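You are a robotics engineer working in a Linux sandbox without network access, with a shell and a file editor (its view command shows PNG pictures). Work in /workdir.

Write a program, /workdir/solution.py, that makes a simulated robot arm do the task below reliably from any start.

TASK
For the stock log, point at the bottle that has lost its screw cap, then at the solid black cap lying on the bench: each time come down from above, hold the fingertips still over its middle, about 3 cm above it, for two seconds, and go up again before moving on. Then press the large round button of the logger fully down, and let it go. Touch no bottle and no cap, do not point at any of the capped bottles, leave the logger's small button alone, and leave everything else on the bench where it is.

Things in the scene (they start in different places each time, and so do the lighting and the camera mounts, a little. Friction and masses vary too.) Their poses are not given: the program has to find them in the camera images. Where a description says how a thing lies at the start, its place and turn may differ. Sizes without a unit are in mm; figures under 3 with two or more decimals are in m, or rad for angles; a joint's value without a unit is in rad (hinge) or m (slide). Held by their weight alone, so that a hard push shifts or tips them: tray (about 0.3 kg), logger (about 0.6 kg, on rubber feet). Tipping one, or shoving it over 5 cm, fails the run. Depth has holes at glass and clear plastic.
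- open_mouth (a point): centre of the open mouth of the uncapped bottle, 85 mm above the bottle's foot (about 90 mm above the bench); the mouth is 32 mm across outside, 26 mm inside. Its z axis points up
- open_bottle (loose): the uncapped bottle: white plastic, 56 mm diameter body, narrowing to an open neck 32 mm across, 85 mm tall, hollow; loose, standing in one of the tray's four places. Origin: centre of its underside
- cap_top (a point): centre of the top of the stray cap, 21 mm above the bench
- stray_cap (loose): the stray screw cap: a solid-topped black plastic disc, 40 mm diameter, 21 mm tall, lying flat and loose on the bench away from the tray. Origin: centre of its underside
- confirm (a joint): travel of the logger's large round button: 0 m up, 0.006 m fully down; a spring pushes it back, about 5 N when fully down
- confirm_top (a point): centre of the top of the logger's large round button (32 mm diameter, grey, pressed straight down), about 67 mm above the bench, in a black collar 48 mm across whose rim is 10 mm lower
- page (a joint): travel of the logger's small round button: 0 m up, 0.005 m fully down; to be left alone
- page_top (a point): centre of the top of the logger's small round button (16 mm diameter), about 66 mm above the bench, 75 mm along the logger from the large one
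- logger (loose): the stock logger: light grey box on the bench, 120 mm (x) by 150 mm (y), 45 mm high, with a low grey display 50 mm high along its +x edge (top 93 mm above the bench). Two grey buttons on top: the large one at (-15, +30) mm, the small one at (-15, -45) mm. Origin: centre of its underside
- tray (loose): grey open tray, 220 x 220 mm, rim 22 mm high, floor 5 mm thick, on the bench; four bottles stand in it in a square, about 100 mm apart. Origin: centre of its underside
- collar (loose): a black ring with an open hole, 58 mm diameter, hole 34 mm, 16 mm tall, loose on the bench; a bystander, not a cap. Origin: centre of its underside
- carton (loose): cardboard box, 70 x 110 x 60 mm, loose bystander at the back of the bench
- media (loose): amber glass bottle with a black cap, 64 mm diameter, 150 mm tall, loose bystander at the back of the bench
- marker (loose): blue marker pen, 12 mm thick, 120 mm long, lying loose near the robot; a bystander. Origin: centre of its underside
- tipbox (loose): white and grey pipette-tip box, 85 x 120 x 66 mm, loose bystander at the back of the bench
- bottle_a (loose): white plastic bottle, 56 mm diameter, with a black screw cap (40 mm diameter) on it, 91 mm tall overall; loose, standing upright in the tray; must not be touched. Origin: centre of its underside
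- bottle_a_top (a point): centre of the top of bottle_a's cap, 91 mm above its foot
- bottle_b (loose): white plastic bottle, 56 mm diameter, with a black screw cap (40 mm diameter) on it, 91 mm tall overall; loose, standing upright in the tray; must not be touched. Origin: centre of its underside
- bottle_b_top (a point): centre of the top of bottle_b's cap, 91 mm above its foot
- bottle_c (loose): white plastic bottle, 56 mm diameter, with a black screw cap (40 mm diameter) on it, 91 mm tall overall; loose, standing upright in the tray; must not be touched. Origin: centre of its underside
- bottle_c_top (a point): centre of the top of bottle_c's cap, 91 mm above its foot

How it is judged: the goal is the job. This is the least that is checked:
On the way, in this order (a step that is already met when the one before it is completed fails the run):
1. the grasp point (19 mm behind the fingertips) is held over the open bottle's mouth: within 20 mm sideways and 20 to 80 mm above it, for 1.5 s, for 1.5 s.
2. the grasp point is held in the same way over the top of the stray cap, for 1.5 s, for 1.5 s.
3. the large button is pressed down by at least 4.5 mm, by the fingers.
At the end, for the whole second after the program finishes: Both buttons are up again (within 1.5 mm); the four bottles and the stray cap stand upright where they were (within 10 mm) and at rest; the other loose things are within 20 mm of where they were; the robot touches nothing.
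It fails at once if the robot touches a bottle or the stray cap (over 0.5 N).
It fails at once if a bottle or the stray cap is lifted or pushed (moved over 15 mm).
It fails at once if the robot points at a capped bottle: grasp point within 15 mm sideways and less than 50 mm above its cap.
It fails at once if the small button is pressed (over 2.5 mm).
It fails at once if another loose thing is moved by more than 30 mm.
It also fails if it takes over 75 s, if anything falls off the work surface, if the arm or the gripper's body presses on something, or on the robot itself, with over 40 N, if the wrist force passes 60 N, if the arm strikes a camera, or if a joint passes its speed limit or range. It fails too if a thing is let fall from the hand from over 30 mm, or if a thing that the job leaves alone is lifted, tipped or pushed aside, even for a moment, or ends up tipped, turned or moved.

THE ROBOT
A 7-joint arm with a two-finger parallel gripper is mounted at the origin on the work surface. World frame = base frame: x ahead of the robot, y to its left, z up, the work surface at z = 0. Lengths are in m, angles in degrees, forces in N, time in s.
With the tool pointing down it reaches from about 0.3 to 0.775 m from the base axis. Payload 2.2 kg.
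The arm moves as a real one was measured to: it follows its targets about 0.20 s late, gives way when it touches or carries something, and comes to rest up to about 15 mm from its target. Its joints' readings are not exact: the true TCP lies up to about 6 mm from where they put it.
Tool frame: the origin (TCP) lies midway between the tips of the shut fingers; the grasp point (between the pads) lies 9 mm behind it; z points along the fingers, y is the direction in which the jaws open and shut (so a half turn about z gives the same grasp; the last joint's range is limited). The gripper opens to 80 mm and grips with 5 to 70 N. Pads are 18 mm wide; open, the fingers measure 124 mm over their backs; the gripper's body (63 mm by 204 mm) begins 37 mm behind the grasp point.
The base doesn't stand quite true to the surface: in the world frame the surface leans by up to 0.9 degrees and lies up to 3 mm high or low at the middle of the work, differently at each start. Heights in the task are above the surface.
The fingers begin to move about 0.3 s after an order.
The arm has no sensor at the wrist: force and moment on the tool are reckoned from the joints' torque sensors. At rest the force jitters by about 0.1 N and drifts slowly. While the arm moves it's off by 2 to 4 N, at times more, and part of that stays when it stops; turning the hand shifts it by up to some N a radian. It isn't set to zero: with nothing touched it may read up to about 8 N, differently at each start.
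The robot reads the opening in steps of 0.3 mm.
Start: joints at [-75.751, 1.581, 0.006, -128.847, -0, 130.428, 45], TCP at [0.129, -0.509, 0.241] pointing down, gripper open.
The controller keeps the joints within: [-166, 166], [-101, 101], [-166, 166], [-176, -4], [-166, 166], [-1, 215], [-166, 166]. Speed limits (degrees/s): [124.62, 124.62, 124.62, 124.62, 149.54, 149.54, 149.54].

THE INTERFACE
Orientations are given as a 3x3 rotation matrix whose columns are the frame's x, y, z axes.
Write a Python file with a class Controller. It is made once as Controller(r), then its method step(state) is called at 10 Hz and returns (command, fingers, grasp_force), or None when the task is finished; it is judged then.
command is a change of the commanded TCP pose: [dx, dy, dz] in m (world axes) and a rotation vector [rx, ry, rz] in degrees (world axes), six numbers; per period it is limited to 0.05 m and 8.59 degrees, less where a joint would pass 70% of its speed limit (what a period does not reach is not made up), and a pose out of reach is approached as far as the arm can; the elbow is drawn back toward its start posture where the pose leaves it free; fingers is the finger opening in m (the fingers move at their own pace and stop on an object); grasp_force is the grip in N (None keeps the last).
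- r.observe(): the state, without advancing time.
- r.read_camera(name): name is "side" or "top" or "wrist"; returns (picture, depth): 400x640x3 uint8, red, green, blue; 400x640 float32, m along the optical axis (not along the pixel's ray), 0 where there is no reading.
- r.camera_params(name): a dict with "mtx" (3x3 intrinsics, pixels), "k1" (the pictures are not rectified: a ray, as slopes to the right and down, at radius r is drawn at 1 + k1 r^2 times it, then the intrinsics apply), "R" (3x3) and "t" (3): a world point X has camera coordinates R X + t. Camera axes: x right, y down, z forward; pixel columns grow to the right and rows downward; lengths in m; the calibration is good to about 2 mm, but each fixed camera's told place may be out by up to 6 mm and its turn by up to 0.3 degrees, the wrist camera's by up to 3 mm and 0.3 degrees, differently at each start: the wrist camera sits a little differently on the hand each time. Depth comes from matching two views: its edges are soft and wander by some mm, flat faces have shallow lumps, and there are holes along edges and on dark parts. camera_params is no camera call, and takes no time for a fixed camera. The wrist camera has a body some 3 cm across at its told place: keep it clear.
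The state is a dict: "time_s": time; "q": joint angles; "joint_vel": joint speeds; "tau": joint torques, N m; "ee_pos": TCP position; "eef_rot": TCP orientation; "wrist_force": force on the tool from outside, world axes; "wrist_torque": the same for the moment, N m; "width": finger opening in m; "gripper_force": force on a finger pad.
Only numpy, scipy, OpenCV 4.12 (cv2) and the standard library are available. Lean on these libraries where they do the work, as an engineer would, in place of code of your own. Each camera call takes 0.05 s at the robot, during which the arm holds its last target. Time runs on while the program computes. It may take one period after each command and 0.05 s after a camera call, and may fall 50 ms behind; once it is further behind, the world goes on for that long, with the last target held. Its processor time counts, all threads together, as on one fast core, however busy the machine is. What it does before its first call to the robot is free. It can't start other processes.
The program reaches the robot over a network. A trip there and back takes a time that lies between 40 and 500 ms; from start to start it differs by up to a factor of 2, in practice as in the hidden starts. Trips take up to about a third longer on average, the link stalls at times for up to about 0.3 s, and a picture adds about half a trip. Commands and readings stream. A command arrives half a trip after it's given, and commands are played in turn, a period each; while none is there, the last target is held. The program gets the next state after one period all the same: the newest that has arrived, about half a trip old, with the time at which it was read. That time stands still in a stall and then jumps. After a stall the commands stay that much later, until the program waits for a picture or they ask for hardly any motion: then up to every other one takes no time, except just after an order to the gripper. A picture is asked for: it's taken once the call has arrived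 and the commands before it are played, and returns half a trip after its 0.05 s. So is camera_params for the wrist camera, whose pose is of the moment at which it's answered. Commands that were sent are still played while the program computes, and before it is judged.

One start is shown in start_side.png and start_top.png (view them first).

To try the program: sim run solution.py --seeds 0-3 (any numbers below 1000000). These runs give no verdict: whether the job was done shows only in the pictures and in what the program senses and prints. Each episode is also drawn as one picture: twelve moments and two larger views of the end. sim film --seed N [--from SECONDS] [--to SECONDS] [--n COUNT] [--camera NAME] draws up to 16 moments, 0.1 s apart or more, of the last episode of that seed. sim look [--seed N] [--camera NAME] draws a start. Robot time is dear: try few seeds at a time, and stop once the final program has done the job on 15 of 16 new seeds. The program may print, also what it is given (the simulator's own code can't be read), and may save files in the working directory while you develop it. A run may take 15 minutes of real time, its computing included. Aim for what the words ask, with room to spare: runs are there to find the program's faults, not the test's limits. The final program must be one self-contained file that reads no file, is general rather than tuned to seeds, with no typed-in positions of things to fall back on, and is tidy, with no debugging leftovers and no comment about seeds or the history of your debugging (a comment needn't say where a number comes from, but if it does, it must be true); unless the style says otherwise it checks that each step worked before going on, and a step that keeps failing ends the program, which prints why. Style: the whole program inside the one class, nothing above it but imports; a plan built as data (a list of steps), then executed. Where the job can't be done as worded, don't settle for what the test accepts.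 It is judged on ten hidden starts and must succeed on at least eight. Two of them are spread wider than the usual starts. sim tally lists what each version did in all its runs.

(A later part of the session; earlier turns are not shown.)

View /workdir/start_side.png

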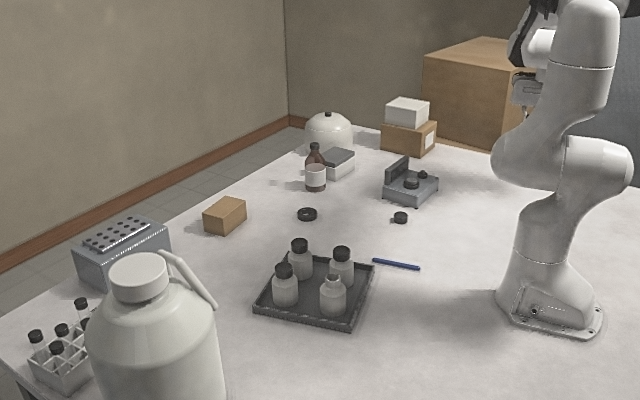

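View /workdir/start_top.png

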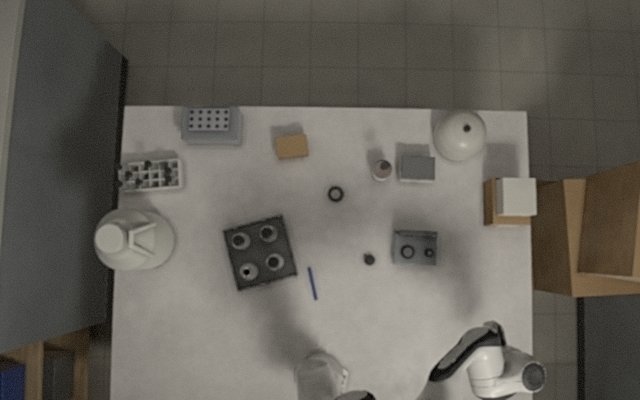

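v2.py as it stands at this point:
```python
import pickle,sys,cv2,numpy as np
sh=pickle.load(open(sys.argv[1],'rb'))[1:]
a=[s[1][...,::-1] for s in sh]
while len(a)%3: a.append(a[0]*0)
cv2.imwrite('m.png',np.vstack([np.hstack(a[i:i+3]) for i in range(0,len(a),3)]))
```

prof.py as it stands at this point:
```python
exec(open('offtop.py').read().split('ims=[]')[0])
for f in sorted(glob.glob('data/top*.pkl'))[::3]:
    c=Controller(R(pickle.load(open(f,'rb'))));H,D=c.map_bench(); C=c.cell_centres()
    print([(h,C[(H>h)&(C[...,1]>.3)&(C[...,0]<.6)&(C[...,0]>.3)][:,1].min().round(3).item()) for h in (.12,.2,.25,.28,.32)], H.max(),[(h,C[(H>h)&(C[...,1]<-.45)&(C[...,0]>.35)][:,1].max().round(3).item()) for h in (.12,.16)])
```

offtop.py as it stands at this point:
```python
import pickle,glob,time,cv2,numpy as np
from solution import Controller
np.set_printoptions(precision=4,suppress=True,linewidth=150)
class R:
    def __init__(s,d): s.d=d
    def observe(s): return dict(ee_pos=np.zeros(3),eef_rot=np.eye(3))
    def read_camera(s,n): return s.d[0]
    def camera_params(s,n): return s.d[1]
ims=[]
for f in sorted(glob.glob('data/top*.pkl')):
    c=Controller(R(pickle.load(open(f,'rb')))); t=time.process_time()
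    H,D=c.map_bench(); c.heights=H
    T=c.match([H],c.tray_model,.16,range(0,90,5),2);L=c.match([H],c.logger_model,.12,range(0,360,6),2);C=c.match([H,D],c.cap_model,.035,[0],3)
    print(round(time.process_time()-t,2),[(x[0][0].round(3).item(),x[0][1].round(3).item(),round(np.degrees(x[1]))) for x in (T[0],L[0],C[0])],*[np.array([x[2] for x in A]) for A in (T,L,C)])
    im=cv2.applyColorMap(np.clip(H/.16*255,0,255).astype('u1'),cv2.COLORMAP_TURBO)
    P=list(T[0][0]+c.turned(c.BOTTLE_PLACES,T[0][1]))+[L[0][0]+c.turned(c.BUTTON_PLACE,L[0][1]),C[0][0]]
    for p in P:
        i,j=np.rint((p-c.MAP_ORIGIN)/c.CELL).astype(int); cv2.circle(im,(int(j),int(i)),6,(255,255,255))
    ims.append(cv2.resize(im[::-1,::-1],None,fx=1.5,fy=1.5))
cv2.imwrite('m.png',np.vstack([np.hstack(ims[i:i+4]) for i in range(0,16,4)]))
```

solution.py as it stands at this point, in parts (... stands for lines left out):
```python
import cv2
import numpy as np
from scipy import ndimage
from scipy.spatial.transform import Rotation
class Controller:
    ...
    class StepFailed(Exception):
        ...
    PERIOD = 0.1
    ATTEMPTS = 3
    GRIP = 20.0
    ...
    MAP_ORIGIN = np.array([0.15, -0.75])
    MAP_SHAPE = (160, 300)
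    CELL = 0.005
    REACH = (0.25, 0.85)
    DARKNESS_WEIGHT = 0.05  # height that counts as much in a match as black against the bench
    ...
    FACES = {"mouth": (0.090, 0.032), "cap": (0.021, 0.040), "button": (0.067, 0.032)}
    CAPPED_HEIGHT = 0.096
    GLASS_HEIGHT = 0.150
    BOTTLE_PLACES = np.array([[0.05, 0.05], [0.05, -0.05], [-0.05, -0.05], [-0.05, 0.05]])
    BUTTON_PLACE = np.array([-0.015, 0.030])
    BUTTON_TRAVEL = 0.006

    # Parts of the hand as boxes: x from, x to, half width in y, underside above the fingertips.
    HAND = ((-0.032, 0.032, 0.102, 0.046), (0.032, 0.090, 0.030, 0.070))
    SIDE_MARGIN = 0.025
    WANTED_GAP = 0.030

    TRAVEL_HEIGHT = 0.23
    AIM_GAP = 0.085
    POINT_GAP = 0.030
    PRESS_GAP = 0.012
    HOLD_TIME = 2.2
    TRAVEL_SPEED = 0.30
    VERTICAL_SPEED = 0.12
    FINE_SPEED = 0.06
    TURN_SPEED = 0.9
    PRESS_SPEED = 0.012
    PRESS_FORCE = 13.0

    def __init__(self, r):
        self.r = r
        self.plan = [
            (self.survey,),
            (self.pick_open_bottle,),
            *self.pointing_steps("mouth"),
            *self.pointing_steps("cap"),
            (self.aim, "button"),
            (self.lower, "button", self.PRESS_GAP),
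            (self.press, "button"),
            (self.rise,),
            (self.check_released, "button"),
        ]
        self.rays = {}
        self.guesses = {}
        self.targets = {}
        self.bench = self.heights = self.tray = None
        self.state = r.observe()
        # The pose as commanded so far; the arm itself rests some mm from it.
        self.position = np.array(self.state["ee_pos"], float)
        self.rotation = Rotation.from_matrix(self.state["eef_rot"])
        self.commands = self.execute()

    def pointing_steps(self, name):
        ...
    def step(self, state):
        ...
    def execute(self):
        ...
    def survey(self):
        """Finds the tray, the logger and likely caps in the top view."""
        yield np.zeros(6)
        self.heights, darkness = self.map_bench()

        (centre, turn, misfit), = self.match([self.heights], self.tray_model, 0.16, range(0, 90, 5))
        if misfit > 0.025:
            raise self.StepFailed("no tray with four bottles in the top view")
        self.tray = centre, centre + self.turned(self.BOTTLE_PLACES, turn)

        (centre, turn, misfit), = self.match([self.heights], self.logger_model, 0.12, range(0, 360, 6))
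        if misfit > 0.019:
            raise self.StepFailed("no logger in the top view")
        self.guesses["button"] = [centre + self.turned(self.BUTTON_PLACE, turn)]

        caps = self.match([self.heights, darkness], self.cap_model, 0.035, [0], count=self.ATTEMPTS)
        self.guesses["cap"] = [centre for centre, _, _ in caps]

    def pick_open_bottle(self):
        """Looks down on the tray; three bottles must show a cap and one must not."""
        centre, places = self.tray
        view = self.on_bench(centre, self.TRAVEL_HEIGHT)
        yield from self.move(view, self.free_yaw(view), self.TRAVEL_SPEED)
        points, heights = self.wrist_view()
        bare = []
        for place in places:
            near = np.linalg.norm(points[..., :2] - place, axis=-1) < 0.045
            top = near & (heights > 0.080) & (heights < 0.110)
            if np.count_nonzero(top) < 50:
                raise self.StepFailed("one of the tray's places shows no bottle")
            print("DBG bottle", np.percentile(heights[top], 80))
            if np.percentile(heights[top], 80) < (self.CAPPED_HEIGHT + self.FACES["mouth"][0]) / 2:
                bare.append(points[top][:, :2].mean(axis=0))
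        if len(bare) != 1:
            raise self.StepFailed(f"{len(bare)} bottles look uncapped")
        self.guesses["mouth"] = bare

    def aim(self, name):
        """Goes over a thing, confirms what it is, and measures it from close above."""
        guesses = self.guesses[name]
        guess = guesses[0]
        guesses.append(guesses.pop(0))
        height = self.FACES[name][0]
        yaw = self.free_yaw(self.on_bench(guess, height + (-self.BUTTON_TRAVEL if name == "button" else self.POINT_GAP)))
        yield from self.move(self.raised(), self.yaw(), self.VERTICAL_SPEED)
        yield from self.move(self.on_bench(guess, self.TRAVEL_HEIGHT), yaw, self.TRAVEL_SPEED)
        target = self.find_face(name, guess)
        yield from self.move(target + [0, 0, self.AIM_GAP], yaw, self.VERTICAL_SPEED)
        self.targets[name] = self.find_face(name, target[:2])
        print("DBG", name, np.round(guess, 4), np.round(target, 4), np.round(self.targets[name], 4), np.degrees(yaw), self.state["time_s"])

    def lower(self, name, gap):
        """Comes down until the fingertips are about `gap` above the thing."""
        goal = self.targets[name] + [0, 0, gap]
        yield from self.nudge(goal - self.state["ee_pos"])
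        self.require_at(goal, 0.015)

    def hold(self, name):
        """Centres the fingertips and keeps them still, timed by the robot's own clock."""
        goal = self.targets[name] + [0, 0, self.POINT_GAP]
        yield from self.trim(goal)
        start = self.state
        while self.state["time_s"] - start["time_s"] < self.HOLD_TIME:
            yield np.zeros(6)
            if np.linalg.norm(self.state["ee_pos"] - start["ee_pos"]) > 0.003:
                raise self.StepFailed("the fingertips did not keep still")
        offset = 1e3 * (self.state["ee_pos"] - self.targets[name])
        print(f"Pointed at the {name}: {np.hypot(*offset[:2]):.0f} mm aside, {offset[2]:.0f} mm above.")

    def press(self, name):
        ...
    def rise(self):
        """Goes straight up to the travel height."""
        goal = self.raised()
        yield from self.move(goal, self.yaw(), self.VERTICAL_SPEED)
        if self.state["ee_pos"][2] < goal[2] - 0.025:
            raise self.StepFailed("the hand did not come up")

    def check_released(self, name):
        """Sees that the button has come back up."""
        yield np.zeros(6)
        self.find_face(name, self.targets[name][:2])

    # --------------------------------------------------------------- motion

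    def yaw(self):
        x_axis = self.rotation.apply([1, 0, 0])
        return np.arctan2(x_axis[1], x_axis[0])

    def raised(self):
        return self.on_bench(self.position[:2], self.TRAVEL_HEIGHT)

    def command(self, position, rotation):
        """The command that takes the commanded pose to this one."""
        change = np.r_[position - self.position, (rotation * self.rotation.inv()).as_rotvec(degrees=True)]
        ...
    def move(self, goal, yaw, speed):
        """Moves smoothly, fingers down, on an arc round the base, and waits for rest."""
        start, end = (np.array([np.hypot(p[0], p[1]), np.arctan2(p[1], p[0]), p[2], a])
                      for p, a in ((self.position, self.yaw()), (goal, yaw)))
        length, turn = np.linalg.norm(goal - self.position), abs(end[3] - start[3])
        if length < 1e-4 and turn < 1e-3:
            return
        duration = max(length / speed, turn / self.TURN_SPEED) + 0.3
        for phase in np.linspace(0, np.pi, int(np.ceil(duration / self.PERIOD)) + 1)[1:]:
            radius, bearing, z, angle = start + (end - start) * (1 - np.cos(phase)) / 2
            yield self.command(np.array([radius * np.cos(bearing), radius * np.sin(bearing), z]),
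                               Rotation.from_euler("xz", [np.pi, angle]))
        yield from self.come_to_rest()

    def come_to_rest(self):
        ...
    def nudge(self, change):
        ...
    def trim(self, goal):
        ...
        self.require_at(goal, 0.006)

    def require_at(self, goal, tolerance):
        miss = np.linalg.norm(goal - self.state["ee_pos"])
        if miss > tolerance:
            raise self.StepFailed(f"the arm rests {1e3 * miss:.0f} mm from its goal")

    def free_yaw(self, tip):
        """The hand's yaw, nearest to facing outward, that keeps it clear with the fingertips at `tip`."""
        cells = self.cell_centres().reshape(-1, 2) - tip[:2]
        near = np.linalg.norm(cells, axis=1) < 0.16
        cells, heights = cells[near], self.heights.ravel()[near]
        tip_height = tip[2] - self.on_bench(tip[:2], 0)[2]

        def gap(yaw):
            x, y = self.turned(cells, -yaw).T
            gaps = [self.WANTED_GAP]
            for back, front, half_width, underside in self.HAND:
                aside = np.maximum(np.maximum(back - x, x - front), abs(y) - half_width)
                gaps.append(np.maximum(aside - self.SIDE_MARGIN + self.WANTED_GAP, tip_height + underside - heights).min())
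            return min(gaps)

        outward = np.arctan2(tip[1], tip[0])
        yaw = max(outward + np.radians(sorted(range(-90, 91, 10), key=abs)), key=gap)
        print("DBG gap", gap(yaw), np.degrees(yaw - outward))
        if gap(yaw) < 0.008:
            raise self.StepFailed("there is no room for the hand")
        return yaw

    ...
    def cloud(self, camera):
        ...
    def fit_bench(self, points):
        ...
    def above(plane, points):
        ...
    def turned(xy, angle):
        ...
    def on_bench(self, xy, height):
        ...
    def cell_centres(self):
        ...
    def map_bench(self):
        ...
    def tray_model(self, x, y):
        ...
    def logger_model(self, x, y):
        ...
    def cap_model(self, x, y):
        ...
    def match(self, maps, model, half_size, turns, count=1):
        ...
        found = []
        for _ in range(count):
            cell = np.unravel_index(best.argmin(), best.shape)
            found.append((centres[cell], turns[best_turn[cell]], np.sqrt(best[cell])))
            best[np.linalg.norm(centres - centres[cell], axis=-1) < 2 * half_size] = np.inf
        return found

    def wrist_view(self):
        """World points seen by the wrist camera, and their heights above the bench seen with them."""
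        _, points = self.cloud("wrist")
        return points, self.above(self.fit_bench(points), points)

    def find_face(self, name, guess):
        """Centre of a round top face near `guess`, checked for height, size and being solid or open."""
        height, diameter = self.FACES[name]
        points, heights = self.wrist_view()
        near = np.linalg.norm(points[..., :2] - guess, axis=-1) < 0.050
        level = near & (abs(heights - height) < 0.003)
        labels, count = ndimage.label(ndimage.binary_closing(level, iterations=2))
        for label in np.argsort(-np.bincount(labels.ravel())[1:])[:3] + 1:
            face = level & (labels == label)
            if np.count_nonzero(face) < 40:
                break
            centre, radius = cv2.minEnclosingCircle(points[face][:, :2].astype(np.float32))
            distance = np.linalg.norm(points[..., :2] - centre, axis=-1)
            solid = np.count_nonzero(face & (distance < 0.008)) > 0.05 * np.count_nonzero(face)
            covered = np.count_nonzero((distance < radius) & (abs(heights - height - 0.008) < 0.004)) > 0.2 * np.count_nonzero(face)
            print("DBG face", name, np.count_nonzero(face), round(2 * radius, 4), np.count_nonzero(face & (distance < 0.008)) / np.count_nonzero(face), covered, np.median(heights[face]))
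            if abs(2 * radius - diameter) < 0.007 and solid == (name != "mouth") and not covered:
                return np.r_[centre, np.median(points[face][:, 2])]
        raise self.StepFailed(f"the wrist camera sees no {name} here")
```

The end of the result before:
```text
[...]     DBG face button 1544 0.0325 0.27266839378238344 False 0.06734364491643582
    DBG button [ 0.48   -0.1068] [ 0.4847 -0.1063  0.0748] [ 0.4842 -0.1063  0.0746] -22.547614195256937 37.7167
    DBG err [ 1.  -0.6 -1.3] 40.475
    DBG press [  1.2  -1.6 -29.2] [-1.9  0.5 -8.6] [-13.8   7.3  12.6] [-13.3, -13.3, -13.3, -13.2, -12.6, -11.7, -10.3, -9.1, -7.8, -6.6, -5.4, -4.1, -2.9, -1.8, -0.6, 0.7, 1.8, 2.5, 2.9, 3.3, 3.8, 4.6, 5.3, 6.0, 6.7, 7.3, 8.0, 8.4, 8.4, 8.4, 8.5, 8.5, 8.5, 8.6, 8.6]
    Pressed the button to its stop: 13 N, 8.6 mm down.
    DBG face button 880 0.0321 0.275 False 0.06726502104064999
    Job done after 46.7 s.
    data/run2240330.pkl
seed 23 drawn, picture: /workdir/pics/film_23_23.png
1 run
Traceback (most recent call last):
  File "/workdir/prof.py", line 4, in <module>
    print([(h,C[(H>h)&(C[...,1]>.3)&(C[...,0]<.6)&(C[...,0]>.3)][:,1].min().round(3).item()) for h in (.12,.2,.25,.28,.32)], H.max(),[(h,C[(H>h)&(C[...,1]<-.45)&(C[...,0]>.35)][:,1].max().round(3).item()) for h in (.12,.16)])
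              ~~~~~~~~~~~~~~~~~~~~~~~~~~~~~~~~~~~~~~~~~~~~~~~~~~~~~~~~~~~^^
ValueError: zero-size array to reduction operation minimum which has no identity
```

```bash
cd /workdir; sed -i 's/(.12,.2,.25,.28,.32)/(.12,.2,.25,.28)/; s/\.min()/.min(initial=9)/; s/\[:,1\].max()/[:,1].max(initial=-9)/' prof.py; python3 prof.py; sim film --seed 23 --from 22 --to 45 --n 12 --camera top
```

```bash
cd /workdir; python3 v2.py data/run2240330.pkl
```

View /workdir/m.png

View /workdir/pics/film_23_23.png

```text
[(0.12, 0.53), (0.2, 0.53), (0.25, 0.545), (0.28, 0.56)] 0.610394 [(0.12, -0.455), (0.16, -0.58)]
[(0.12, 0.53), (0.2, 0.535), (0.25, 0.55), (0.28, 0.555)] 0.6081611 [(0.12, -0.455), (0.16, -0.585)]
[(0.12, 0.52), (0.2, 0.525), (0.25, 0.55), (0.28, 0.56)] 0.6019333 [(0.12, -0.455), (0.16, -0.59)]
[(0.12, 0.525), (0.2, 0.53), (0.25, 0.555), (0.28, 0.56)] 0.6203752 [(0.12, -0.455), (0.16, -0.575)]
[(0.12, 0.525), (0.2, 0.53), (0.25, 0.545), (0.28, 0.56)] 0.60811186 [(0.12, -0.455), (0.16, -0.58)]
[(0.12, 0.53), (0.2, 0.53), (0.25, 0.545), (0.28, 0.56)] 0.6042585 [(0.12, -0.455), (0.16, -0.585)]
picture: /workdir/pics/part_0_23.png
```

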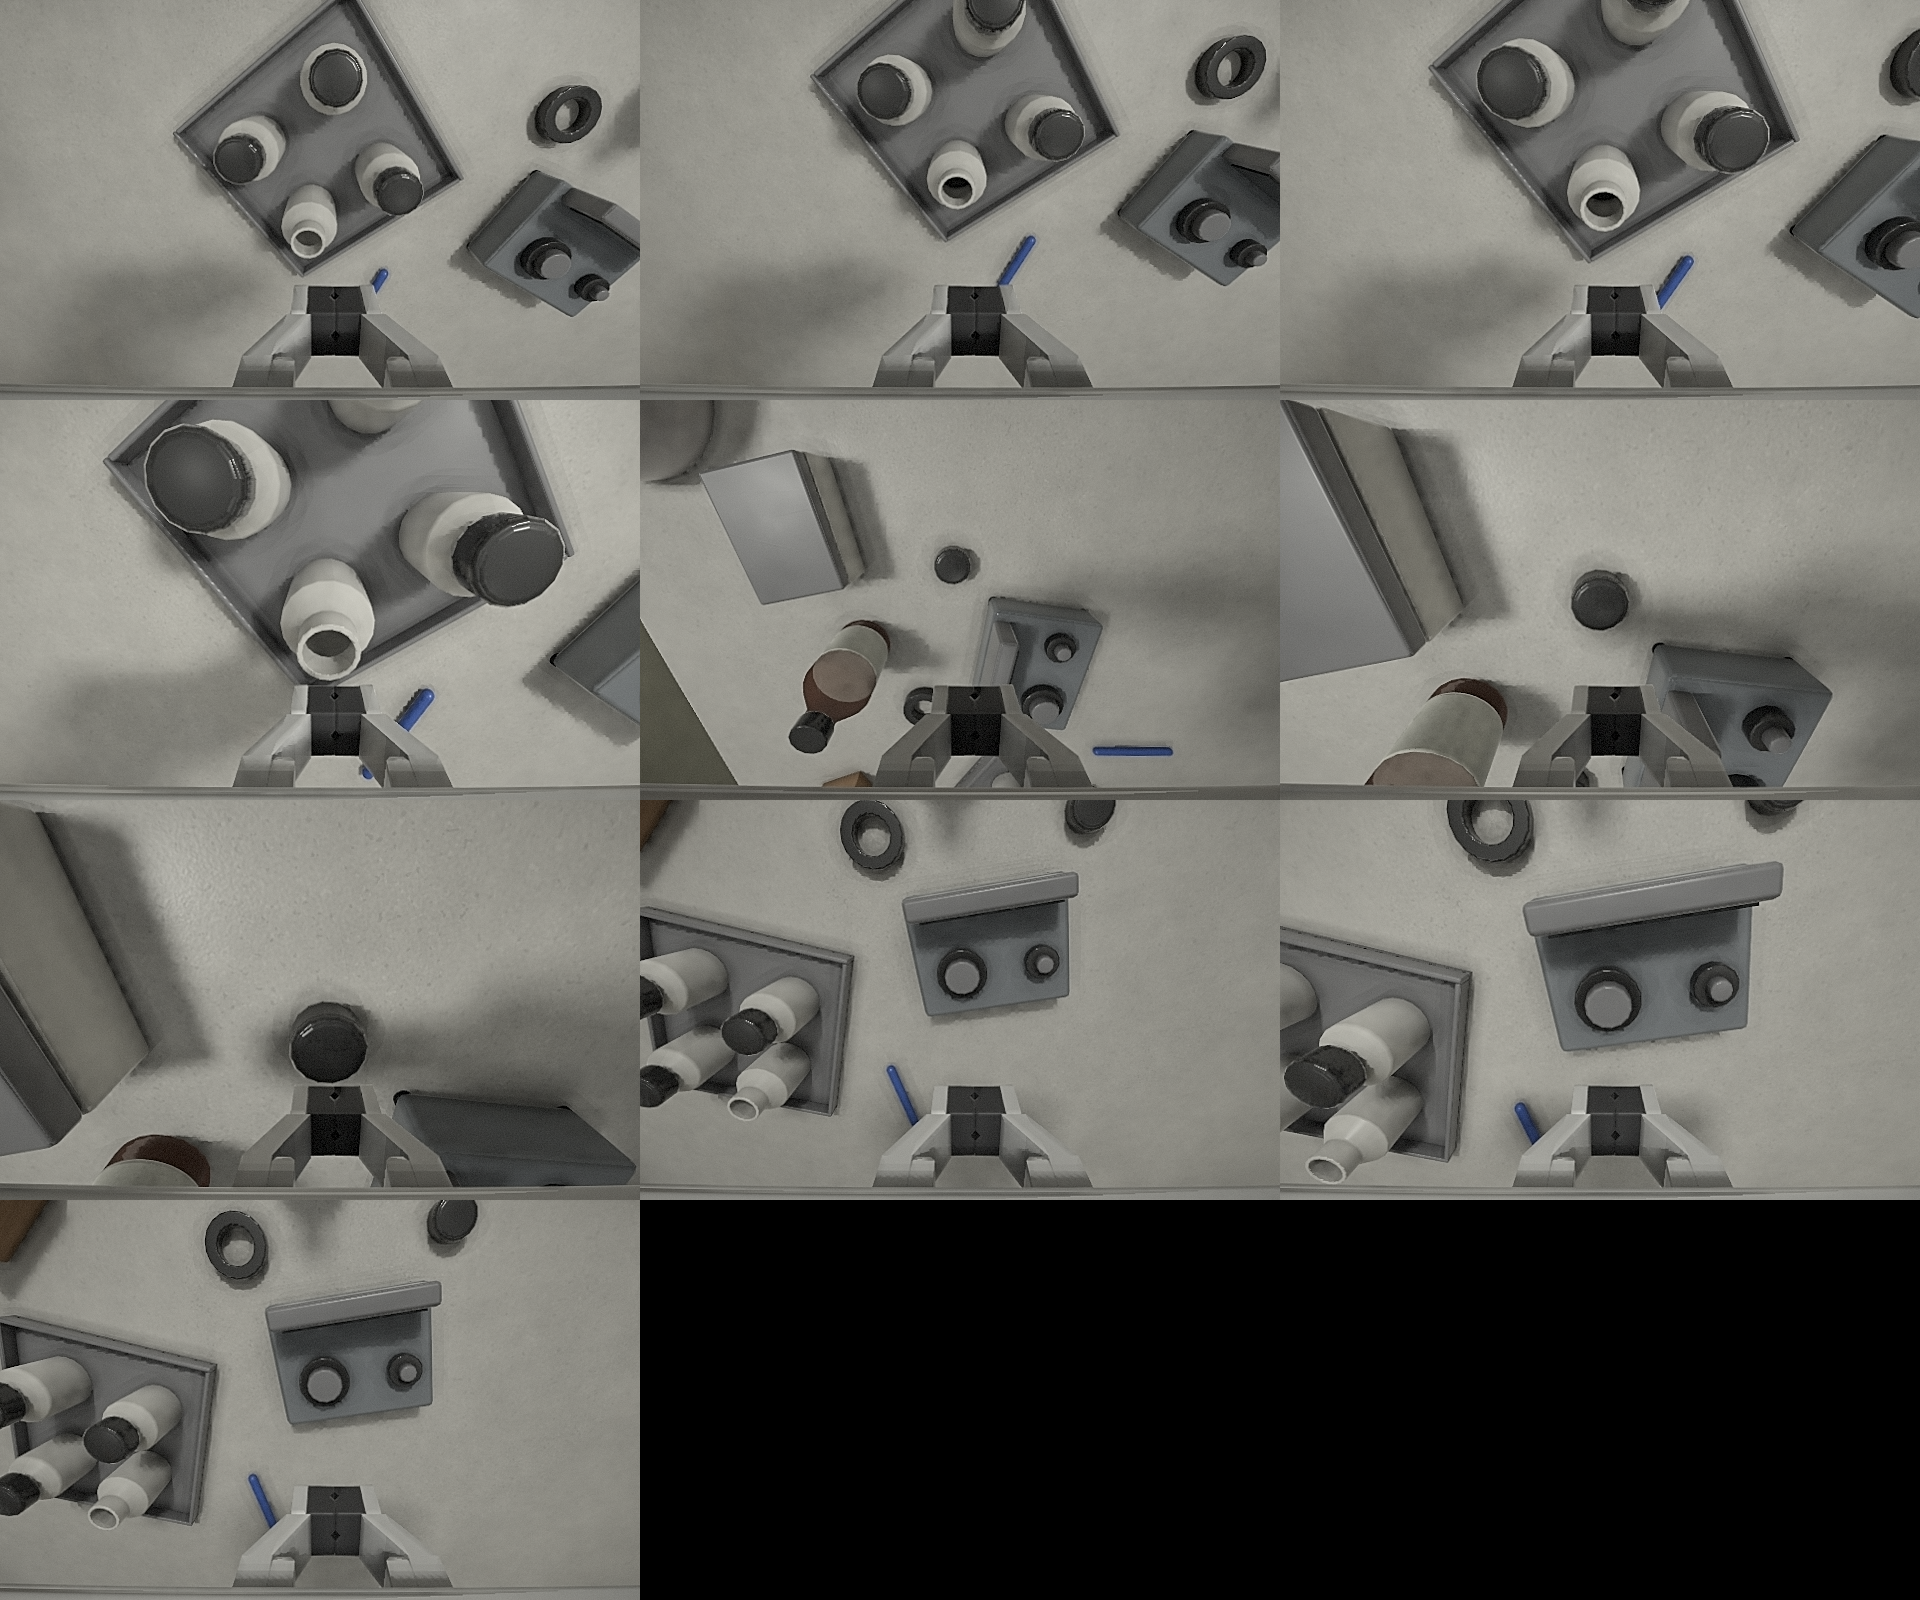

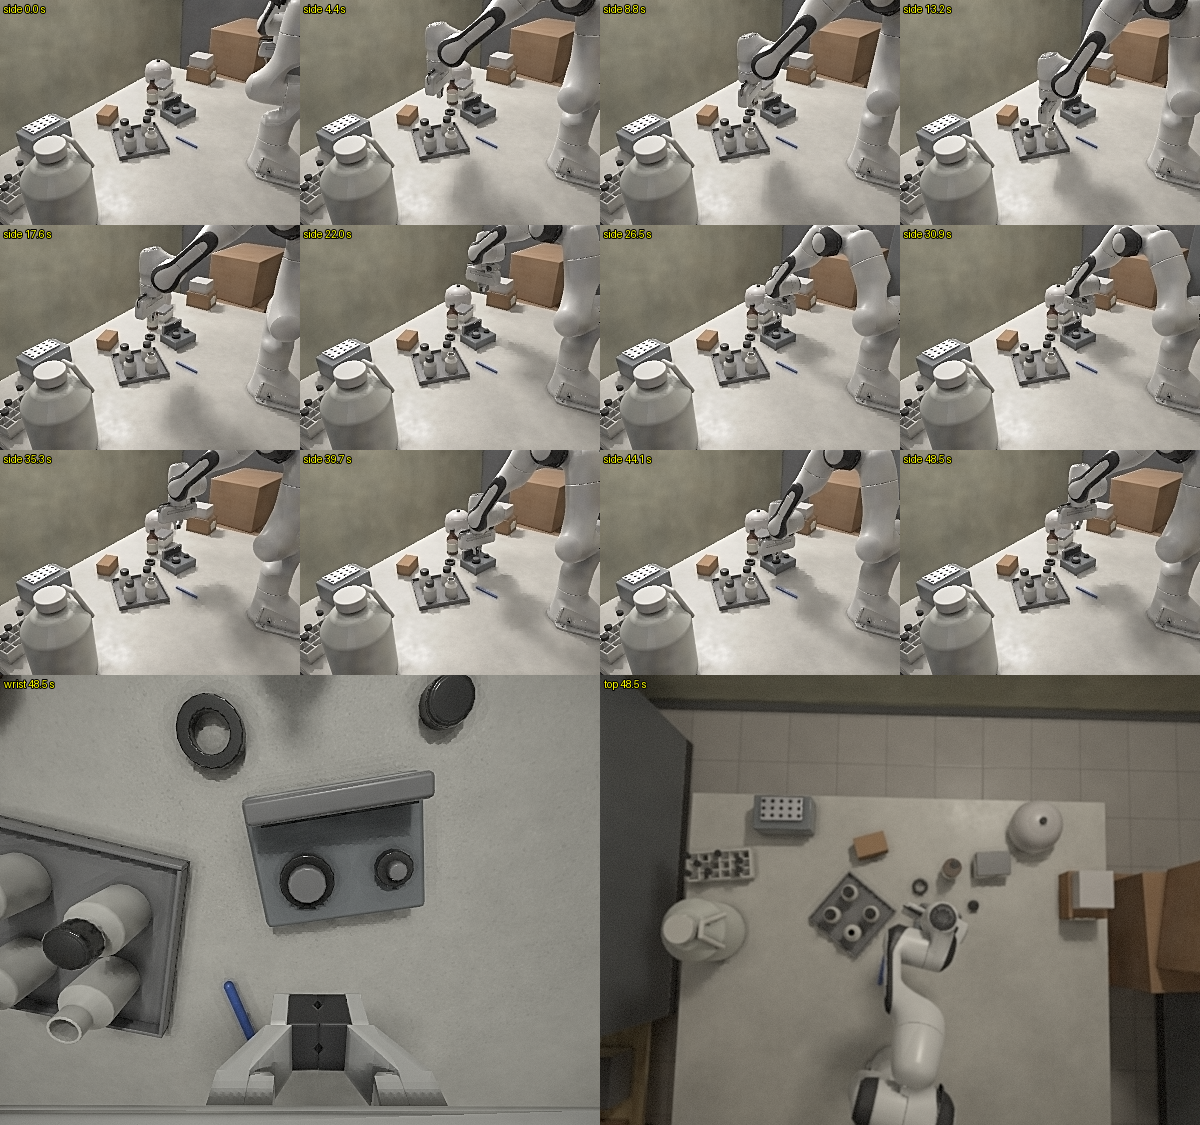

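```bash
cd /workdir; python3 - <<'E'
s=open('solution.py').read()
s=''.join(l for l in s.splitlines(True) if '"DBG' not in l)
def rep(a,b):
    global s
    assert a in s,a
    s=s.replace(a,b)
rep("PRESS_FORCE = 13.0","PRESS_FORCE = 10.0  # twice the spring's force when fully down")
rep("        self.bench = self.heights = self.tray = None\n","        self.bench = np.zeros(3)\n        self.heights = self.tray = None\n")
rep('''        yield np.zeros(6)
        self.heights,''','''        yield from self.come_to_rest()
        self.heights,''')
rep("count=self.ATTEMPTS","count=2")
rep('''        points, heights = self.wrist_view()
        bare = []''','''        _, points = self.cloud("wrist")
        heights = self.above(self.fit_bench(points), points)
        bare = []''')
a=s.index("    def aim("); b=s.index("    def lower(")
s=s[:a]+'''    def aim(self, name):
        """Goes over a thing, confirms what it is, and measures it from close above."""
        guess = self.guesses[name].pop(0)
        self.guesses[name].append(guess)  # another attempt takes the next candidate
        lowest = self.FACES[name][0] + (-self.BUTTON_TRAVEL if name == "button" else self.POINT_GAP)
        yaw = self.free_yaw(guess, lowest)
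        yield from self.rise()
        yield from self.move(self.on_bench(guess, self.TRAVEL_HEIGHT), yaw, self.TRAVEL_SPEED)
        _, points = self.cloud("wrist")
        bench = self.fit_bench(points)
        target = self.find_face(name, points, bench, guess)
        yield from self.move(target + [0, 0, self.AIM_GAP], yaw, self.VERTICAL_SPEED)
        _, points = self.cloud("wrist")
        self.targets[name] = self.find_face(name, points, bench, target[:2])

'''+s[b:]
rep('''        view = self.on_bench(centre, self.TRAVEL_HEIGHT)
        yield from self.move(view, self.free_yaw(view), self.TRAVEL_SPEED)
''','''        yaw = self.free_yaw(centre, self.TRAVEL_HEIGHT)
        yield from self.move(self.on_bench(centre, self.TRAVEL_HEIGHT), yaw, self.TRAVEL_SPEED)
''')
rep('''    def free_yaw(self, tip):
        """The hand's yaw, nearest to facing outward, that keeps it clear with the fingertips at `tip`."""
        cells = self.cell_centres().reshape(-1, 2) - tip[:2]''','''    def free_yaw(self, place, tip_height):
        """The yaw nearest to facing outward that keeps the hand clear of the things round `place`."""
        cells = self.cell_centres().reshape(-1, 2) - place''')
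rep("        tip_height = tip[2] - self.on_bench(tip[:2], 0)[2]\n","")
rep("np.arctan2(tip[1], tip[0])","np.arctan2(place[1], place[0])")
rep('''                gaps.append(np.maximum(aside - self.SIDE_MARGIN + self.WANTED_GAP, tip_height + underside - heights).min())
''','''                gaps.append(np.maximum(aside, tip_height + underside - heights).min())
''')
rep("    SIDE_MARGIN = 0.025\n    WANTED_GAP = 0.030\n","    WANTED_GAP = 0.025\n    LEAST_GAP = 0.005\n")
rep("gap(yaw) < 0.008","gap(yaw) < self.LEAST_GAP")
a=s.index("    def check_released("); b=s.index("    # ------",a)
s=s[:a]+'''    def check_released(self, name):
        """Sees that the button is up again, where it was."""
        yield from self.come_to_rest()
        _, points = self.cloud("wrist")
        before = self.targets[name]
        shift = self.find_face(name, points, self.fit_bench(points), before[:2]) - before
        seen = f"{1e3 * np.hypot(*shift[:2]):.1f} mm aside, {1e3 * shift[2]:+.1f} mm in height"
        if shift[2] < -0.0015 or np.hypot(*shift[:2]) > 0.010:
            raise self.StepFailed(f"the {name} is not as it was: {seen}")
        print(f"The {name} is up again: {seen}.")

'''+s[b:]
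a=s.index("    def wrist_view(")
s=s[:a]+'''    def find_face(self, name, points, bench, guess):
        """Centre of a round top face near `guess`, checked for height, size and being solid or open."""
        height, diameter = self.FACES[name]
        excess = self.above(bench, points) - height
        level = (np.linalg.norm(points[..., :2] - guess, axis=-1) < 0.055) & (abs(excess) < 0.003)
        labels, _ = ndimage.label(ndimage.binary_closing(level, iterations=2))
        for label in np.argsort(-np.bincount(labels.ravel())[1:])[:3] + 1:
            face = level & (labels == label)
            if face.sum() < 40:
                break
            centre, radius = cv2.minEnclosingCircle(points[face][:, :2].astype(np.float32))
            distance = np.linalg.norm(points[..., :2] - centre, axis=-1)
            solid = (face & (distance < 0.008)).sum() > 0.05 * face.sum()
            # A slice through something taller, such as a capped bottle, has more on top of it.
            covered = ((distance < radius) & (excess > 0.004) & (excess < 0.012)).sum() > 0.2 * face.sum()
            if abs(2 * radius - diameter) < 0.007 and solid == (name != "mouth") and not covered:
                return np.r_[centre, np.median(points[face][:, 2])]
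        raise self.StepFailed(f"the wrist camera sees no {name} here")
'''
open('solution.py','w').write(s)
E
cat > gaps.py <<'E'
exec(open('offtop.py').read().split('ims=[]')[0])
src=open('solution.py').read().replace("        if gap(yaw) < self.LEAST_GAP","        print('%5.1f@%4d'%(1e3*gap(yaw),round(np.degrees(yaw-outward))),end='  ')\n        if gap(yaw) < self.LEAST_GAP"); exec(src)
for f in sorted(glob.glob('data/top*.pkl')):
    c=Controller(R(pickle.load(open(f,'rb')))); c.come_to_rest=lambda:[]; list(c.survey())
    for p in c.tray[1]: c.free_yaw(p,.12)
    c.free_yaw(c.guesses['cap'][0],.051); c.free_yaw(c.guesses['button'][0],.061); print()
E
python3 gaps.py; cat solution.py
```

```text
 25.0@   0   25.0@   0   25.0@   0   25.0@   0   25.0@   0   22.8@  10  
 25.0@   0   25.0@   0   25.0@   0   25.0@   0   25.0@   0   22.6@  60  
 25.0@   0   25.0@   0   25.0@   0   25.0@   0   25.0@   0   21.8@  50  
 25.0@   0   25.0@   0   25.0@   0   25.0@   0   25.0@ -10   25.0@  10  
 25.0@  40   25.0@   0   25.0@   0   25.0@   0   25.0@   0   25.0@  10  
 25.0@   0   25.0@   0   25.0@   0   25.0@   0   25.0@   0   21.4@ -10  
 25.0@   0   25.0@   0   25.0@   0   25.0@   0   25.0@   0   21.9@   0  
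 25.0@   0   25.0@   0   25.0@   0   25.0@   0   25.0@ -30   22.7@  30  
 25.0@   0   25.0@   0   25.0@   0   25.0@   0   25.0@ -10   24.8@  10  
 25.0@   0   25.0@   0   25.0@   0   25.0@   0   25.0@  20   20.9@   0  
 25.0@  10   25.0@   0   25.0@   0   25.0@   0   25.0@   0   21.4@  10  
 25.0@   0   25.0@   0   25.0@   0   25.0@   0   25.0@   0   23.3@  50  
 25.0@   0   25.0@   0   25.0@   0   25.0@   0   22.1@ -70   23.4@ -10  
 25.0@   0   25.0@   0   25.0@   0   25.0@   0   25.0@   0   18.9@   0  
 25.0@   0   25.0@   0   25.0@   0   25.0@   0   25.0@   0   24.1@  40  
 25.0@   0   25.0@   0   25.0@   0   25.0@   0   25.0@   0   25.0@  20  
import cv2
import numpy as np
from scipy import ndimage
from scipy.spatial.transform import Rotation


class Controller:
    """Points at the uncapped bottle and at the stray cap, then presses the logger's large button.

    The top camera gives rough places and an obstacle map. The wrist camera tells the things
    apart and measures each one from just above it. Lengths in m, angles in rad, forces in N.
    """

    class StepFailed(Exception):
        """A step's own check did not pass."""

    PERIOD = 0.1
    ATTEMPTS = 3
    GRIP = 20.0

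    # Height map of the bench: lower corner, extent and cell size.
    MAP_ORIGIN = np.array([0.15, -0.75])
    MAP_SHAPE = (160, 300)
    CELL = 0.005
    REACH = (0.25, 0.85)
    DARKNESS_WEIGHT = 0.05  # height that counts as much in a match as black against the bench

    # Round top faces: height above the bench and diameter.
    FACES = {"mouth": (0.090, 0.032), "cap": (0.021, 0.040), "button": (0.067, 0.032)}
    CAPPED_HEIGHT = 0.096
    GLASS_HEIGHT = 0.150
    BOTTLE_PLACES = np.array([[0.05, 0.05], [0.05, -0.05], [-0.05, -0.05], [-0.05, 0.05]])
    BUTTON_PLACE = np.array([-0.015, 0.030])
    BUTTON_TRAVEL = 0.006

    # Parts of the hand as boxes: x from, x to, half width in y, underside above the fingertips.
    HAND = ((-0.032, 0.032, 0.102, 0.046), (0.032, 0.090, 0.030, 0.070))
    WANTED_GAP = 0.025
    LEAST_GAP = 0.005

    TRAVEL_HEIGHT = 0.23
    AIM_GAP = 0.085
    POINT_GAP = 0.030
    PRESS_GAP = 0.012
    HOLD_TIME = 2.2
    TRAVEL_SPEED = 0.30
    VERTICAL_SPEED = 0.12
    FINE_SPEED = 0.06
    TURN_SPEED = 0.9
    PRESS_SPEED = 0.012
    PRESS_FORCE = 10.0  # twice the spring's force when fully down

    def __init__(self, r):
        self.r = r
        self.plan = [
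            (self.survey,),
            (self.pick_open_bottle,),
            *self.pointing_steps("mouth"),
            *self.pointing_steps("cap"),
            (self.aim, "button"),
            (self.lower, "button", self.PRESS_GAP),
            (self.press, "button"),
            (self.rise,),
            (self.check_released, "button"),
        ]
        self.rays = {}
        self.guesses = {}
        self.targets = {}
        self.bench = np.zeros(3)
        self.heights = self.tray = None
        self.state = r.observe()
        # The pose as commanded so far; the arm itself rests some mm from it.
        self.position = np.array(self.state["ee_pos"], float)
        self.rotation = Rotation.from_matrix(self.state["eef_rot"])
        self.commands = self.execute()

    def pointing_steps(self, name):
        return [(self.aim, name), (self.lower, name, self.POINT_GAP), (self.hold, name), (self.rise,)]

    def step(self, state):
        self.state = state
        command = next(self.commands, None)
        return None if command is None else (command, 0.0, self.GRIP)

    def execute(self):
        """Runs the plan. A step that keeps failing ends it, with the hand raised."""
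        for action, *arguments in self.plan:
            label = " ".join([action.__name__, *map(str, arguments)])
            for attempt in range(1, self.ATTEMPTS + 1):
                try:
                    yield from action(*arguments)
                    break
                except self.StepFailed as reason:
                    print(f"{label}: attempt {attempt} failed: {reason}")
            else:
                print(f"Stopped: '{label}' keeps failing, the job is not done.")
                yield from self.move(self.raised(), self.yaw(), self.VERTICAL_SPEED)
                return
        print(f"Job done after {self.state['time_s']:.1f} s.")

    # ---------------------------------------------------------------- steps

    def survey(self):
        """Finds the tray, the logger and likely caps in the top view."""
        yield from self.come_to_rest()
        self.heights, darkness = self.map_bench()

        (centre, turn, misfit), = self.match([self.heights], self.tray_model, 0.16, range(0, 90, 5))
        if misfit > 0.025:
            raise self.StepFailed("no tray with four bottles in the top view")
        self.tray = centre, centre + self.turned(self.BOTTLE_PLACES, turn)

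        (centre, turn, misfit), = self.match([self.heights], self.logger_model, 0.12, range(0, 360, 6))
        if misfit > 0.019:
            raise self.StepFailed("no logger in the top view")
        self.guesses["button"] = [centre + self.turned(self.BUTTON_PLACE, turn)]

        caps = self.match([self.heights, darkness], self.cap_model, 0.035, [0], count=2)
        self.guesses["cap"] = [centre for centre, _, _ in caps]

    def pick_open_bottle(self):
        """Looks down on the tray; three bottles must show a cap and one must not."""
        centre, places = self.tray
        yaw = self.free_yaw(centre, self.TRAVEL_HEIGHT)
        yield from self.move(self.on_bench(centre, self.TRAVEL_HEIGHT), yaw, self.TRAVEL_SPEED)
        _, points = self.cloud("wrist")
        heights = self.above(self.fit_bench(points), points)
        bare = []
        for place in places:
            near = np.linalg.norm(points[..., :2] - place, axis=-1) < 0.045
            top = near & (heights > 0.080) & (heights < 0.110)
            if np.count_nonzero(top) < 50:
                raise self.StepFailed("one of the tray's places shows no bottle")
            if np.percentile(heights[top], 80) < (self.CAPPED_HEIGHT + self.FACES["mouth"][0]) / 2:
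                bare.append(points[top][:, :2].mean(axis=0))
        if len(bare) != 1:
            raise self.StepFailed(f"{len(bare)} bottles look uncapped")
        self.guesses["mouth"] = bare

    def aim(self, name):
        """Goes over a thing, confirms what it is, and measures it from close above."""
        guess = self.guesses[name].pop(0)
        self.guesses[name].append(guess)  # another attempt takes the next candidate
        lowest = self.FACES[name][0] + (-self.BUTTON_TRAVEL if name == "button" else self.POINT_GAP)
        yaw = self.free_yaw(guess, lowest)
        yield from self.rise()
        yield from self.move(self.on_bench(guess, self.TRAVEL_HEIGHT), yaw, self.TRAVEL_SPEED)
        _, points = self.cloud("wrist")
        bench = self.fit_bench(points)
        target = self.find_face(name, points, bench, guess)
        yield from self.move(target + [0, 0, self.AIM_GAP], yaw, self.VERTICAL_SPEED)
        _, points = self.cloud("wrist")
        self.targets[name] = self.find_face(name, points, bench, target[:2])

    def lower(self, name, gap):
        """Comes down until the fingertips are about `gap` above the thing."""
        goal = self.targets[name] + [0, 0, gap]
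        yield from self.nudge(goal - self.state["ee_pos"])
        self.require_at(goal, 0.015)

    def hold(self, name):
        """Centres the fingertips and keeps them still, timed by the robot's own clock."""
        goal = self.targets[name] + [0, 0, self.POINT_GAP]
        yield from self.trim(goal)
        start = self.state
        while self.state["time_s"] - start["time_s"] < self.HOLD_TIME:
            yield np.zeros(6)
            if np.linalg.norm(self.state["ee_pos"] - start["ee_pos"]) > 0.003:
                raise self.StepFailed("the fingertips did not keep still")
        offset = 1e3 * (self.state["ee_pos"] - self.targets[name])
        print(f"Pointed at the {name}: {np.hypot(*offset[:2]):.0f} mm aside, {offset[2]:.0f} mm above.")

    def press(self, name):
        """Pushes until the button stops giving way under a force well past its spring's."""
        top = self.targets[name]
        yield from self.trim(top + [0, 0, self.PRESS_GAP])
        start, free_force = self.position, self.state["wrist_force"][2]
        history = []
        while True:
            yield self.command(self.position - [0, 0, self.PRESS_SPEED * self.PERIOD], self.rotation)
            now = self.state["time_s"]
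            force = self.state["wrist_force"][2] - free_force
            depth = top[2] - self.state["ee_pos"][2]
            history.append((now, depth))
            on_stop = force > self.PRESS_FORCE and depth - np.interp(now - 0.4, *zip(*history)) < 0.0007
            if on_stop or force > 2 * self.PRESS_FORCE or depth > 0.013 or start[2] - self.position[2] > 0.08:
                break
        if not on_stop or abs(depth - self.BUTTON_TRAVEL) > 0.005:
            yield from self.nudge(start - self.position)
            raise self.StepFailed(f"the button's stop was not felt ({force:.0f} N, {1e3 * depth:.1f} mm down)")
        print(f"Pressed the {name} to its stop: {force:.0f} N, {1e3 * depth:.1f} mm down.")

    def rise(self):
        """Goes straight up to the travel height."""
        goal = self.raised()
        yield from self.move(goal, self.yaw(), self.VERTICAL_SPEED)
        if self.state["ee_pos"][2] < goal[2] - 0.025:
            raise self.StepFailed("the hand did not come up")

    def check_released(self, name):
        """Sees that the button is up again, where it was."""
        yield from self.come_to_rest()
        _, points = self.cloud("wrist")
        before = self.targets[name]
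        shift = self.find_face(name, points, self.fit_bench(points), before[:2]) - before
        seen = f"{1e3 * np.hypot(*shift[:2]):.1f} mm aside, {1e3 * shift[2]:+.1f} mm in height"
        if shift[2] < -0.0015 or np.hypot(*shift[:2]) > 0.010:
            raise self.StepFailed(f"the {name} is not as it was: {seen}")
        print(f"The {name} is up again: {seen}.")

    # --------------------------------------------------------------- motion

    def yaw(self):
        x_axis = self.rotation.apply([1, 0, 0])
        return np.arctan2(x_axis[1], x_axis[0])

    def raised(self):
        return self.on_bench(self.position[:2], self.TRAVEL_HEIGHT)

    def command(self, position, rotation):
        """The command that takes the commanded pose to this one."""
        change = np.r_[position - self.position, (rotation * self.rotation.inv()).as_rotvec(degrees=True)]
        self.position, self.rotation = position, rotation
        return change

    def move(self, goal, yaw, speed):
        """Moves smoothly, fingers down, on an arc round the base, and waits for rest."""
        start, end = (np.array([np.hypot(p[0], p[1]), np.arctan2(p[1], p[0]), p[2], a])
                      for p, a in ((self.position, self.yaw()), (goal, yaw)))
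        length, turn = np.linalg.norm(goal - self.position), abs(end[3] - start[3])
        if length < 1e-4 and turn < 1e-3:
            return
        duration = max(length / speed, turn / self.TURN_SPEED) + 0.3
        for phase in np.linspace(0, np.pi, int(np.ceil(duration / self.PERIOD)) + 1)[1:]:
            radius, bearing, z, angle = start + (end - start) * (1 - np.cos(phase)) / 2
            yield self.command(np.array([radius * np.cos(bearing), radius * np.sin(bearing), z]),
                               Rotation.from_euler("xz", [np.pi, angle]))
        yield from self.come_to_rest()

    def come_to_rest(self):
        """Waits until the commands sent are played and the arm has stopped."""
        self.r.camera_params("wrist")  # answered only once the queued commands are played
        yield np.zeros(6)
        anchor = self.state
        deadline = anchor["time_s"] + 2.0
        while self.state["time_s"] < min(anchor["time_s"] + 0.25, deadline):
            yield np.zeros(6)
            if np.linalg.norm(self.state["ee_pos"] - anchor["ee_pos"]) > 0.0005:
                anchor = self.state

    def nudge(self, change):
        yield from self.move(self.position + change, self.yaw(), self.FINE_SPEED)

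    def trim(self, goal):
        """Works off the distance by which the arm has come to rest beside its goal."""
        self.require_at(goal, 0.025)
        for _ in range(3):
            error = goal - self.state["ee_pos"]
            if np.linalg.norm(error) < 0.0025:
                break
            yield from self.nudge(error)
        self.require_at(goal, 0.006)

    def require_at(self, goal, tolerance):
        miss = np.linalg.norm(goal - self.state["ee_pos"])
        if miss > tolerance:
            raise self.StepFailed(f"the arm rests {1e3 * miss:.0f} mm from its goal")

    def free_yaw(self, place, tip_height):
        """The yaw nearest to facing outward that keeps the hand clear of the things round `place`."""
        cells = self.cell_centres().reshape(-1, 2) - place
        near = np.linalg.norm(cells, axis=1) < 0.16
        cells, heights = cells[near], self.heights.ravel()[near]

        def gap(yaw):
            x, y = self.turned(cells, -yaw).T
            gaps = [self.WANTED_GAP]
            for back, front, half_width, underside in self.HAND:
                aside = np.maximum(np.maximum(back - x, x - front), abs(y) - half_width)
                gaps.append(np.maximum(aside, tip_height + underside - heights).min())
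            return min(gaps)

        outward = np.arctan2(place[1], place[0])
        yaw = max(outward + np.radians(sorted(range(-90, 91, 10), key=abs)), key=gap)
        if gap(yaw) < self.LEAST_GAP:
            raise self.StepFailed("there is no room for the hand")
        return yaw

    # ----------------------------------------------------------- perception

    def cloud(self, camera):
        """Takes a picture; returns it and each pixel's world point (NaN where there is no depth)."""
        picture, depth = self.r.read_camera(camera)
        params = self.r.camera_params(camera)
        if camera not in self.rays:
            pixels = np.indices(depth.shape, float)[::-1].reshape(2, -1).T.copy()
            slopes = cv2.undistortPoints(pixels[:, None], params["mtx"], np.array([params["k1"], 0, 0, 0]))
            self.rays[camera] = np.dstack([slopes.reshape(*depth.shape, 2), np.ones(depth.shape)])
        local = self.rays[camera] * np.where(depth > 0, depth, np.nan)[..., None]
        return picture, (local - params["t"]) @ params["R"]

    def fit_bench(self, points):
        """Coefficients (a, b, c) of the bench's plane z = a x + b y + c."""
        points = points[::4, ::4].reshape(-1, 3)
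        points = points[abs(points[:, 2]) < 0.035]
        if len(points) < 300:
            raise self.StepFailed("the bench is not in view")
        design = np.c_[points[:, :2], np.ones(len(points))]
        plane = np.array([0, 0, np.median(points[:, 2])])
        for share in (80, 70, 60, 50, 50, 50):
            residual = abs(design @ plane - points[:, 2])
            keep = residual <= np.percentile(residual, share)
            plane = np.linalg.lstsq(design[keep], points[keep, 2], rcond=None)[0]
        return plane

    @staticmethod
    def above(plane, points):
        return points[..., 2] - points[..., :2] @ plane[:2] - plane[2]

    @staticmethod
    def turned(xy, angle):
        return xy @ np.array([[np.cos(angle), np.sin(angle)], [-np.sin(angle), np.cos(angle)]])

    def on_bench(self, xy, height):
        return np.r_[xy, self.bench @ np.r_[xy, 1] + height]

    def cell_centres(self):
        return self.MAP_ORIGIN + self.CELL * np.dstack(np.indices(self.MAP_SHAPE))

    def map_bench(self):
        """Maps of height and of darkness over the bench, from the top camera."""
        picture, points = self.cloud("top")
        self.bench = self.fit_bench(points)
        holes = np.isnan(points[..., 2])
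        glass = ndimage.binary_opening(holes, np.ones((5, 5)))
        nearest = ndimage.distance_transform_edt(holes, return_distances=False, return_indices=True)
        points = points[tuple(nearest)]
        heights = np.maximum(self.above(self.bench, points), 0)
        grey = cv2.cvtColor(picture, cv2.COLOR_RGB2GRAY)
        darkness = 1 - grey / np.maximum(cv2.medianBlur(grey, 41), 1)
        heights[glass] = np.maximum(heights[glass], self.GLASS_HEIGHT)

        cells = np.rint((points[..., :2] - self.MAP_ORIGIN) / self.CELL).astype(int)
        inside = ((cells >= 0) & (cells < self.MAP_SHAPE)).all(axis=-1) & (points[..., 2] > -0.05)
        maps = np.full((2, *self.MAP_SHAPE), -np.inf, np.float32)
        for layer, values in zip(maps, (heights, self.DARKNESS_WEIGHT * darkness)):
            np.maximum.at(layer, tuple(cells[inside].T), values[inside])
        nearest = ndimage.distance_transform_edt(np.isinf(maps[0]), return_distances=False, return_indices=True)
        return [layer[tuple(nearest)] for layer in maps]

    # A model gives, at offsets (x, y) from a thing's centre, the expected maps and where they count.

    def tray_model(self, x, y):
        edge = np.maximum(abs(x), abs(y))
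        bottle = np.hypot(abs(x) - 0.05, abs(y) - 0.05)
        heights = np.select([bottle < 0.020, bottle < 0.028, edge < 0.102, edge < 0.110], [0.092, 0.065, 0.005, 0.022])
        return [heights], edge < 0.115

    def logger_model(self, x, y):
        outside = np.maximum(abs(x) - 0.060, abs(y) - 0.075)
        body = outside < 0
        large = np.hypot(x - self.BUTTON_PLACE[0], y - self.BUTTON_PLACE[1])
        small = np.hypot(x + 0.015, y + 0.045)
        heights = np.select([body & (x > 0.040), large < 0.016, large < 0.024, small < 0.010, body],
                            [0.093, 0.067, 0.057, 0.062, 0.047])
        return [heights], (outside < 0.015) & (x < 0.060)  # the display hides the bench behind it

    def cap_model(self, x, y):
        height, diameter = self.FACES["cap"]
        disc = np.hypot(x, y) < diameter / 2
        return [height * disc, 0.7 * self.DARKNESS_WEIGHT * disc], np.hypot(x, y) < 0.032

    def match(self, maps, model, half_size, turns, count=1):
        """The best places within reach for a model of the maps, as (centre, turn, rms misfit)."""
        n = round(half_size / self.CELL)
        offsets = self.CELL * (np.dstack(np.indices((2 * n + 1, 2 * n + 1))) - n)
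        image = np.pad(np.dstack(maps), ((n, n), (n, n), (0, 0)))
        turns = np.radians(turns)
        misfits = []
        for turn in turns:
            layers, mask = model(*np.moveaxis(self.turned(offsets, -turn), -1, 0))
            template = cv2.GaussianBlur(np.dstack(layers).astype(np.float32), (3, 3), 0)
            misfits.append(cv2.matchTemplate(image, template, cv2.TM_SQDIFF, mask=mask.astype(np.uint8)) / mask.sum())
        best, best_turn = np.min(misfits, axis=0), np.argmin(misfits, axis=0)
        centres = self.cell_centres()
        radius = np.linalg.norm(centres, axis=-1)
        best[(radius < self.REACH[0]) | (radius > self.REACH[1])] = np.inf
        found = []
        for _ in range(count):
            cell = np.unravel_index(best.argmin(), best.shape)
            found.append((centres[cell], turns[best_turn[cell]], np.sqrt(best[cell])))
            best[np.linalg.norm(centres - centres[cell], axis=-1) < 2 * half_size] = np.inf
        return found

    def find_face(self, name, points, bench, guess):
        """Centre of a round top face near `guess`, checked for height, size and being solid or open."""
        height, diameter = self.FACES[name]
        excess = self.above(bench, points) - height
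        level = (np.linalg.norm(points[..., :2] - guess, axis=-1) < 0.055) & (abs(excess) < 0.003)
        labels, _ = ndimage.label(ndimage.binary_closing(level, iterations=2))
        for label in np.argsort(-np.bincount(labels.ravel())[1:])[:3] + 1:
            face = level & (labels == label)
            if face.sum() < 40:
                break
            centre, radius = cv2.minEnclosingCircle(points[face][:, :2].astype(np.float32))
            distance = np.linalg.norm(points[..., :2] - centre, axis=-1)
            solid = (face & (distance < 0.008)).sum() > 0.05 * face.sum()
            # A slice through something taller, such as a capped bottle, has more on top of it.
            covered = ((distance < radius) & (excess > 0.004) & (excess < 0.012)).sum() > 0.2 * face.sum()
            if abs(2 * radius - diameter) < 0.007 and solid == (name != "mouth") and not covered:
                return np.r_[centre, np.median(points[face][:, 2])]
        raise self.StepFailed(f"the wrist camera sees no {name} here")
```

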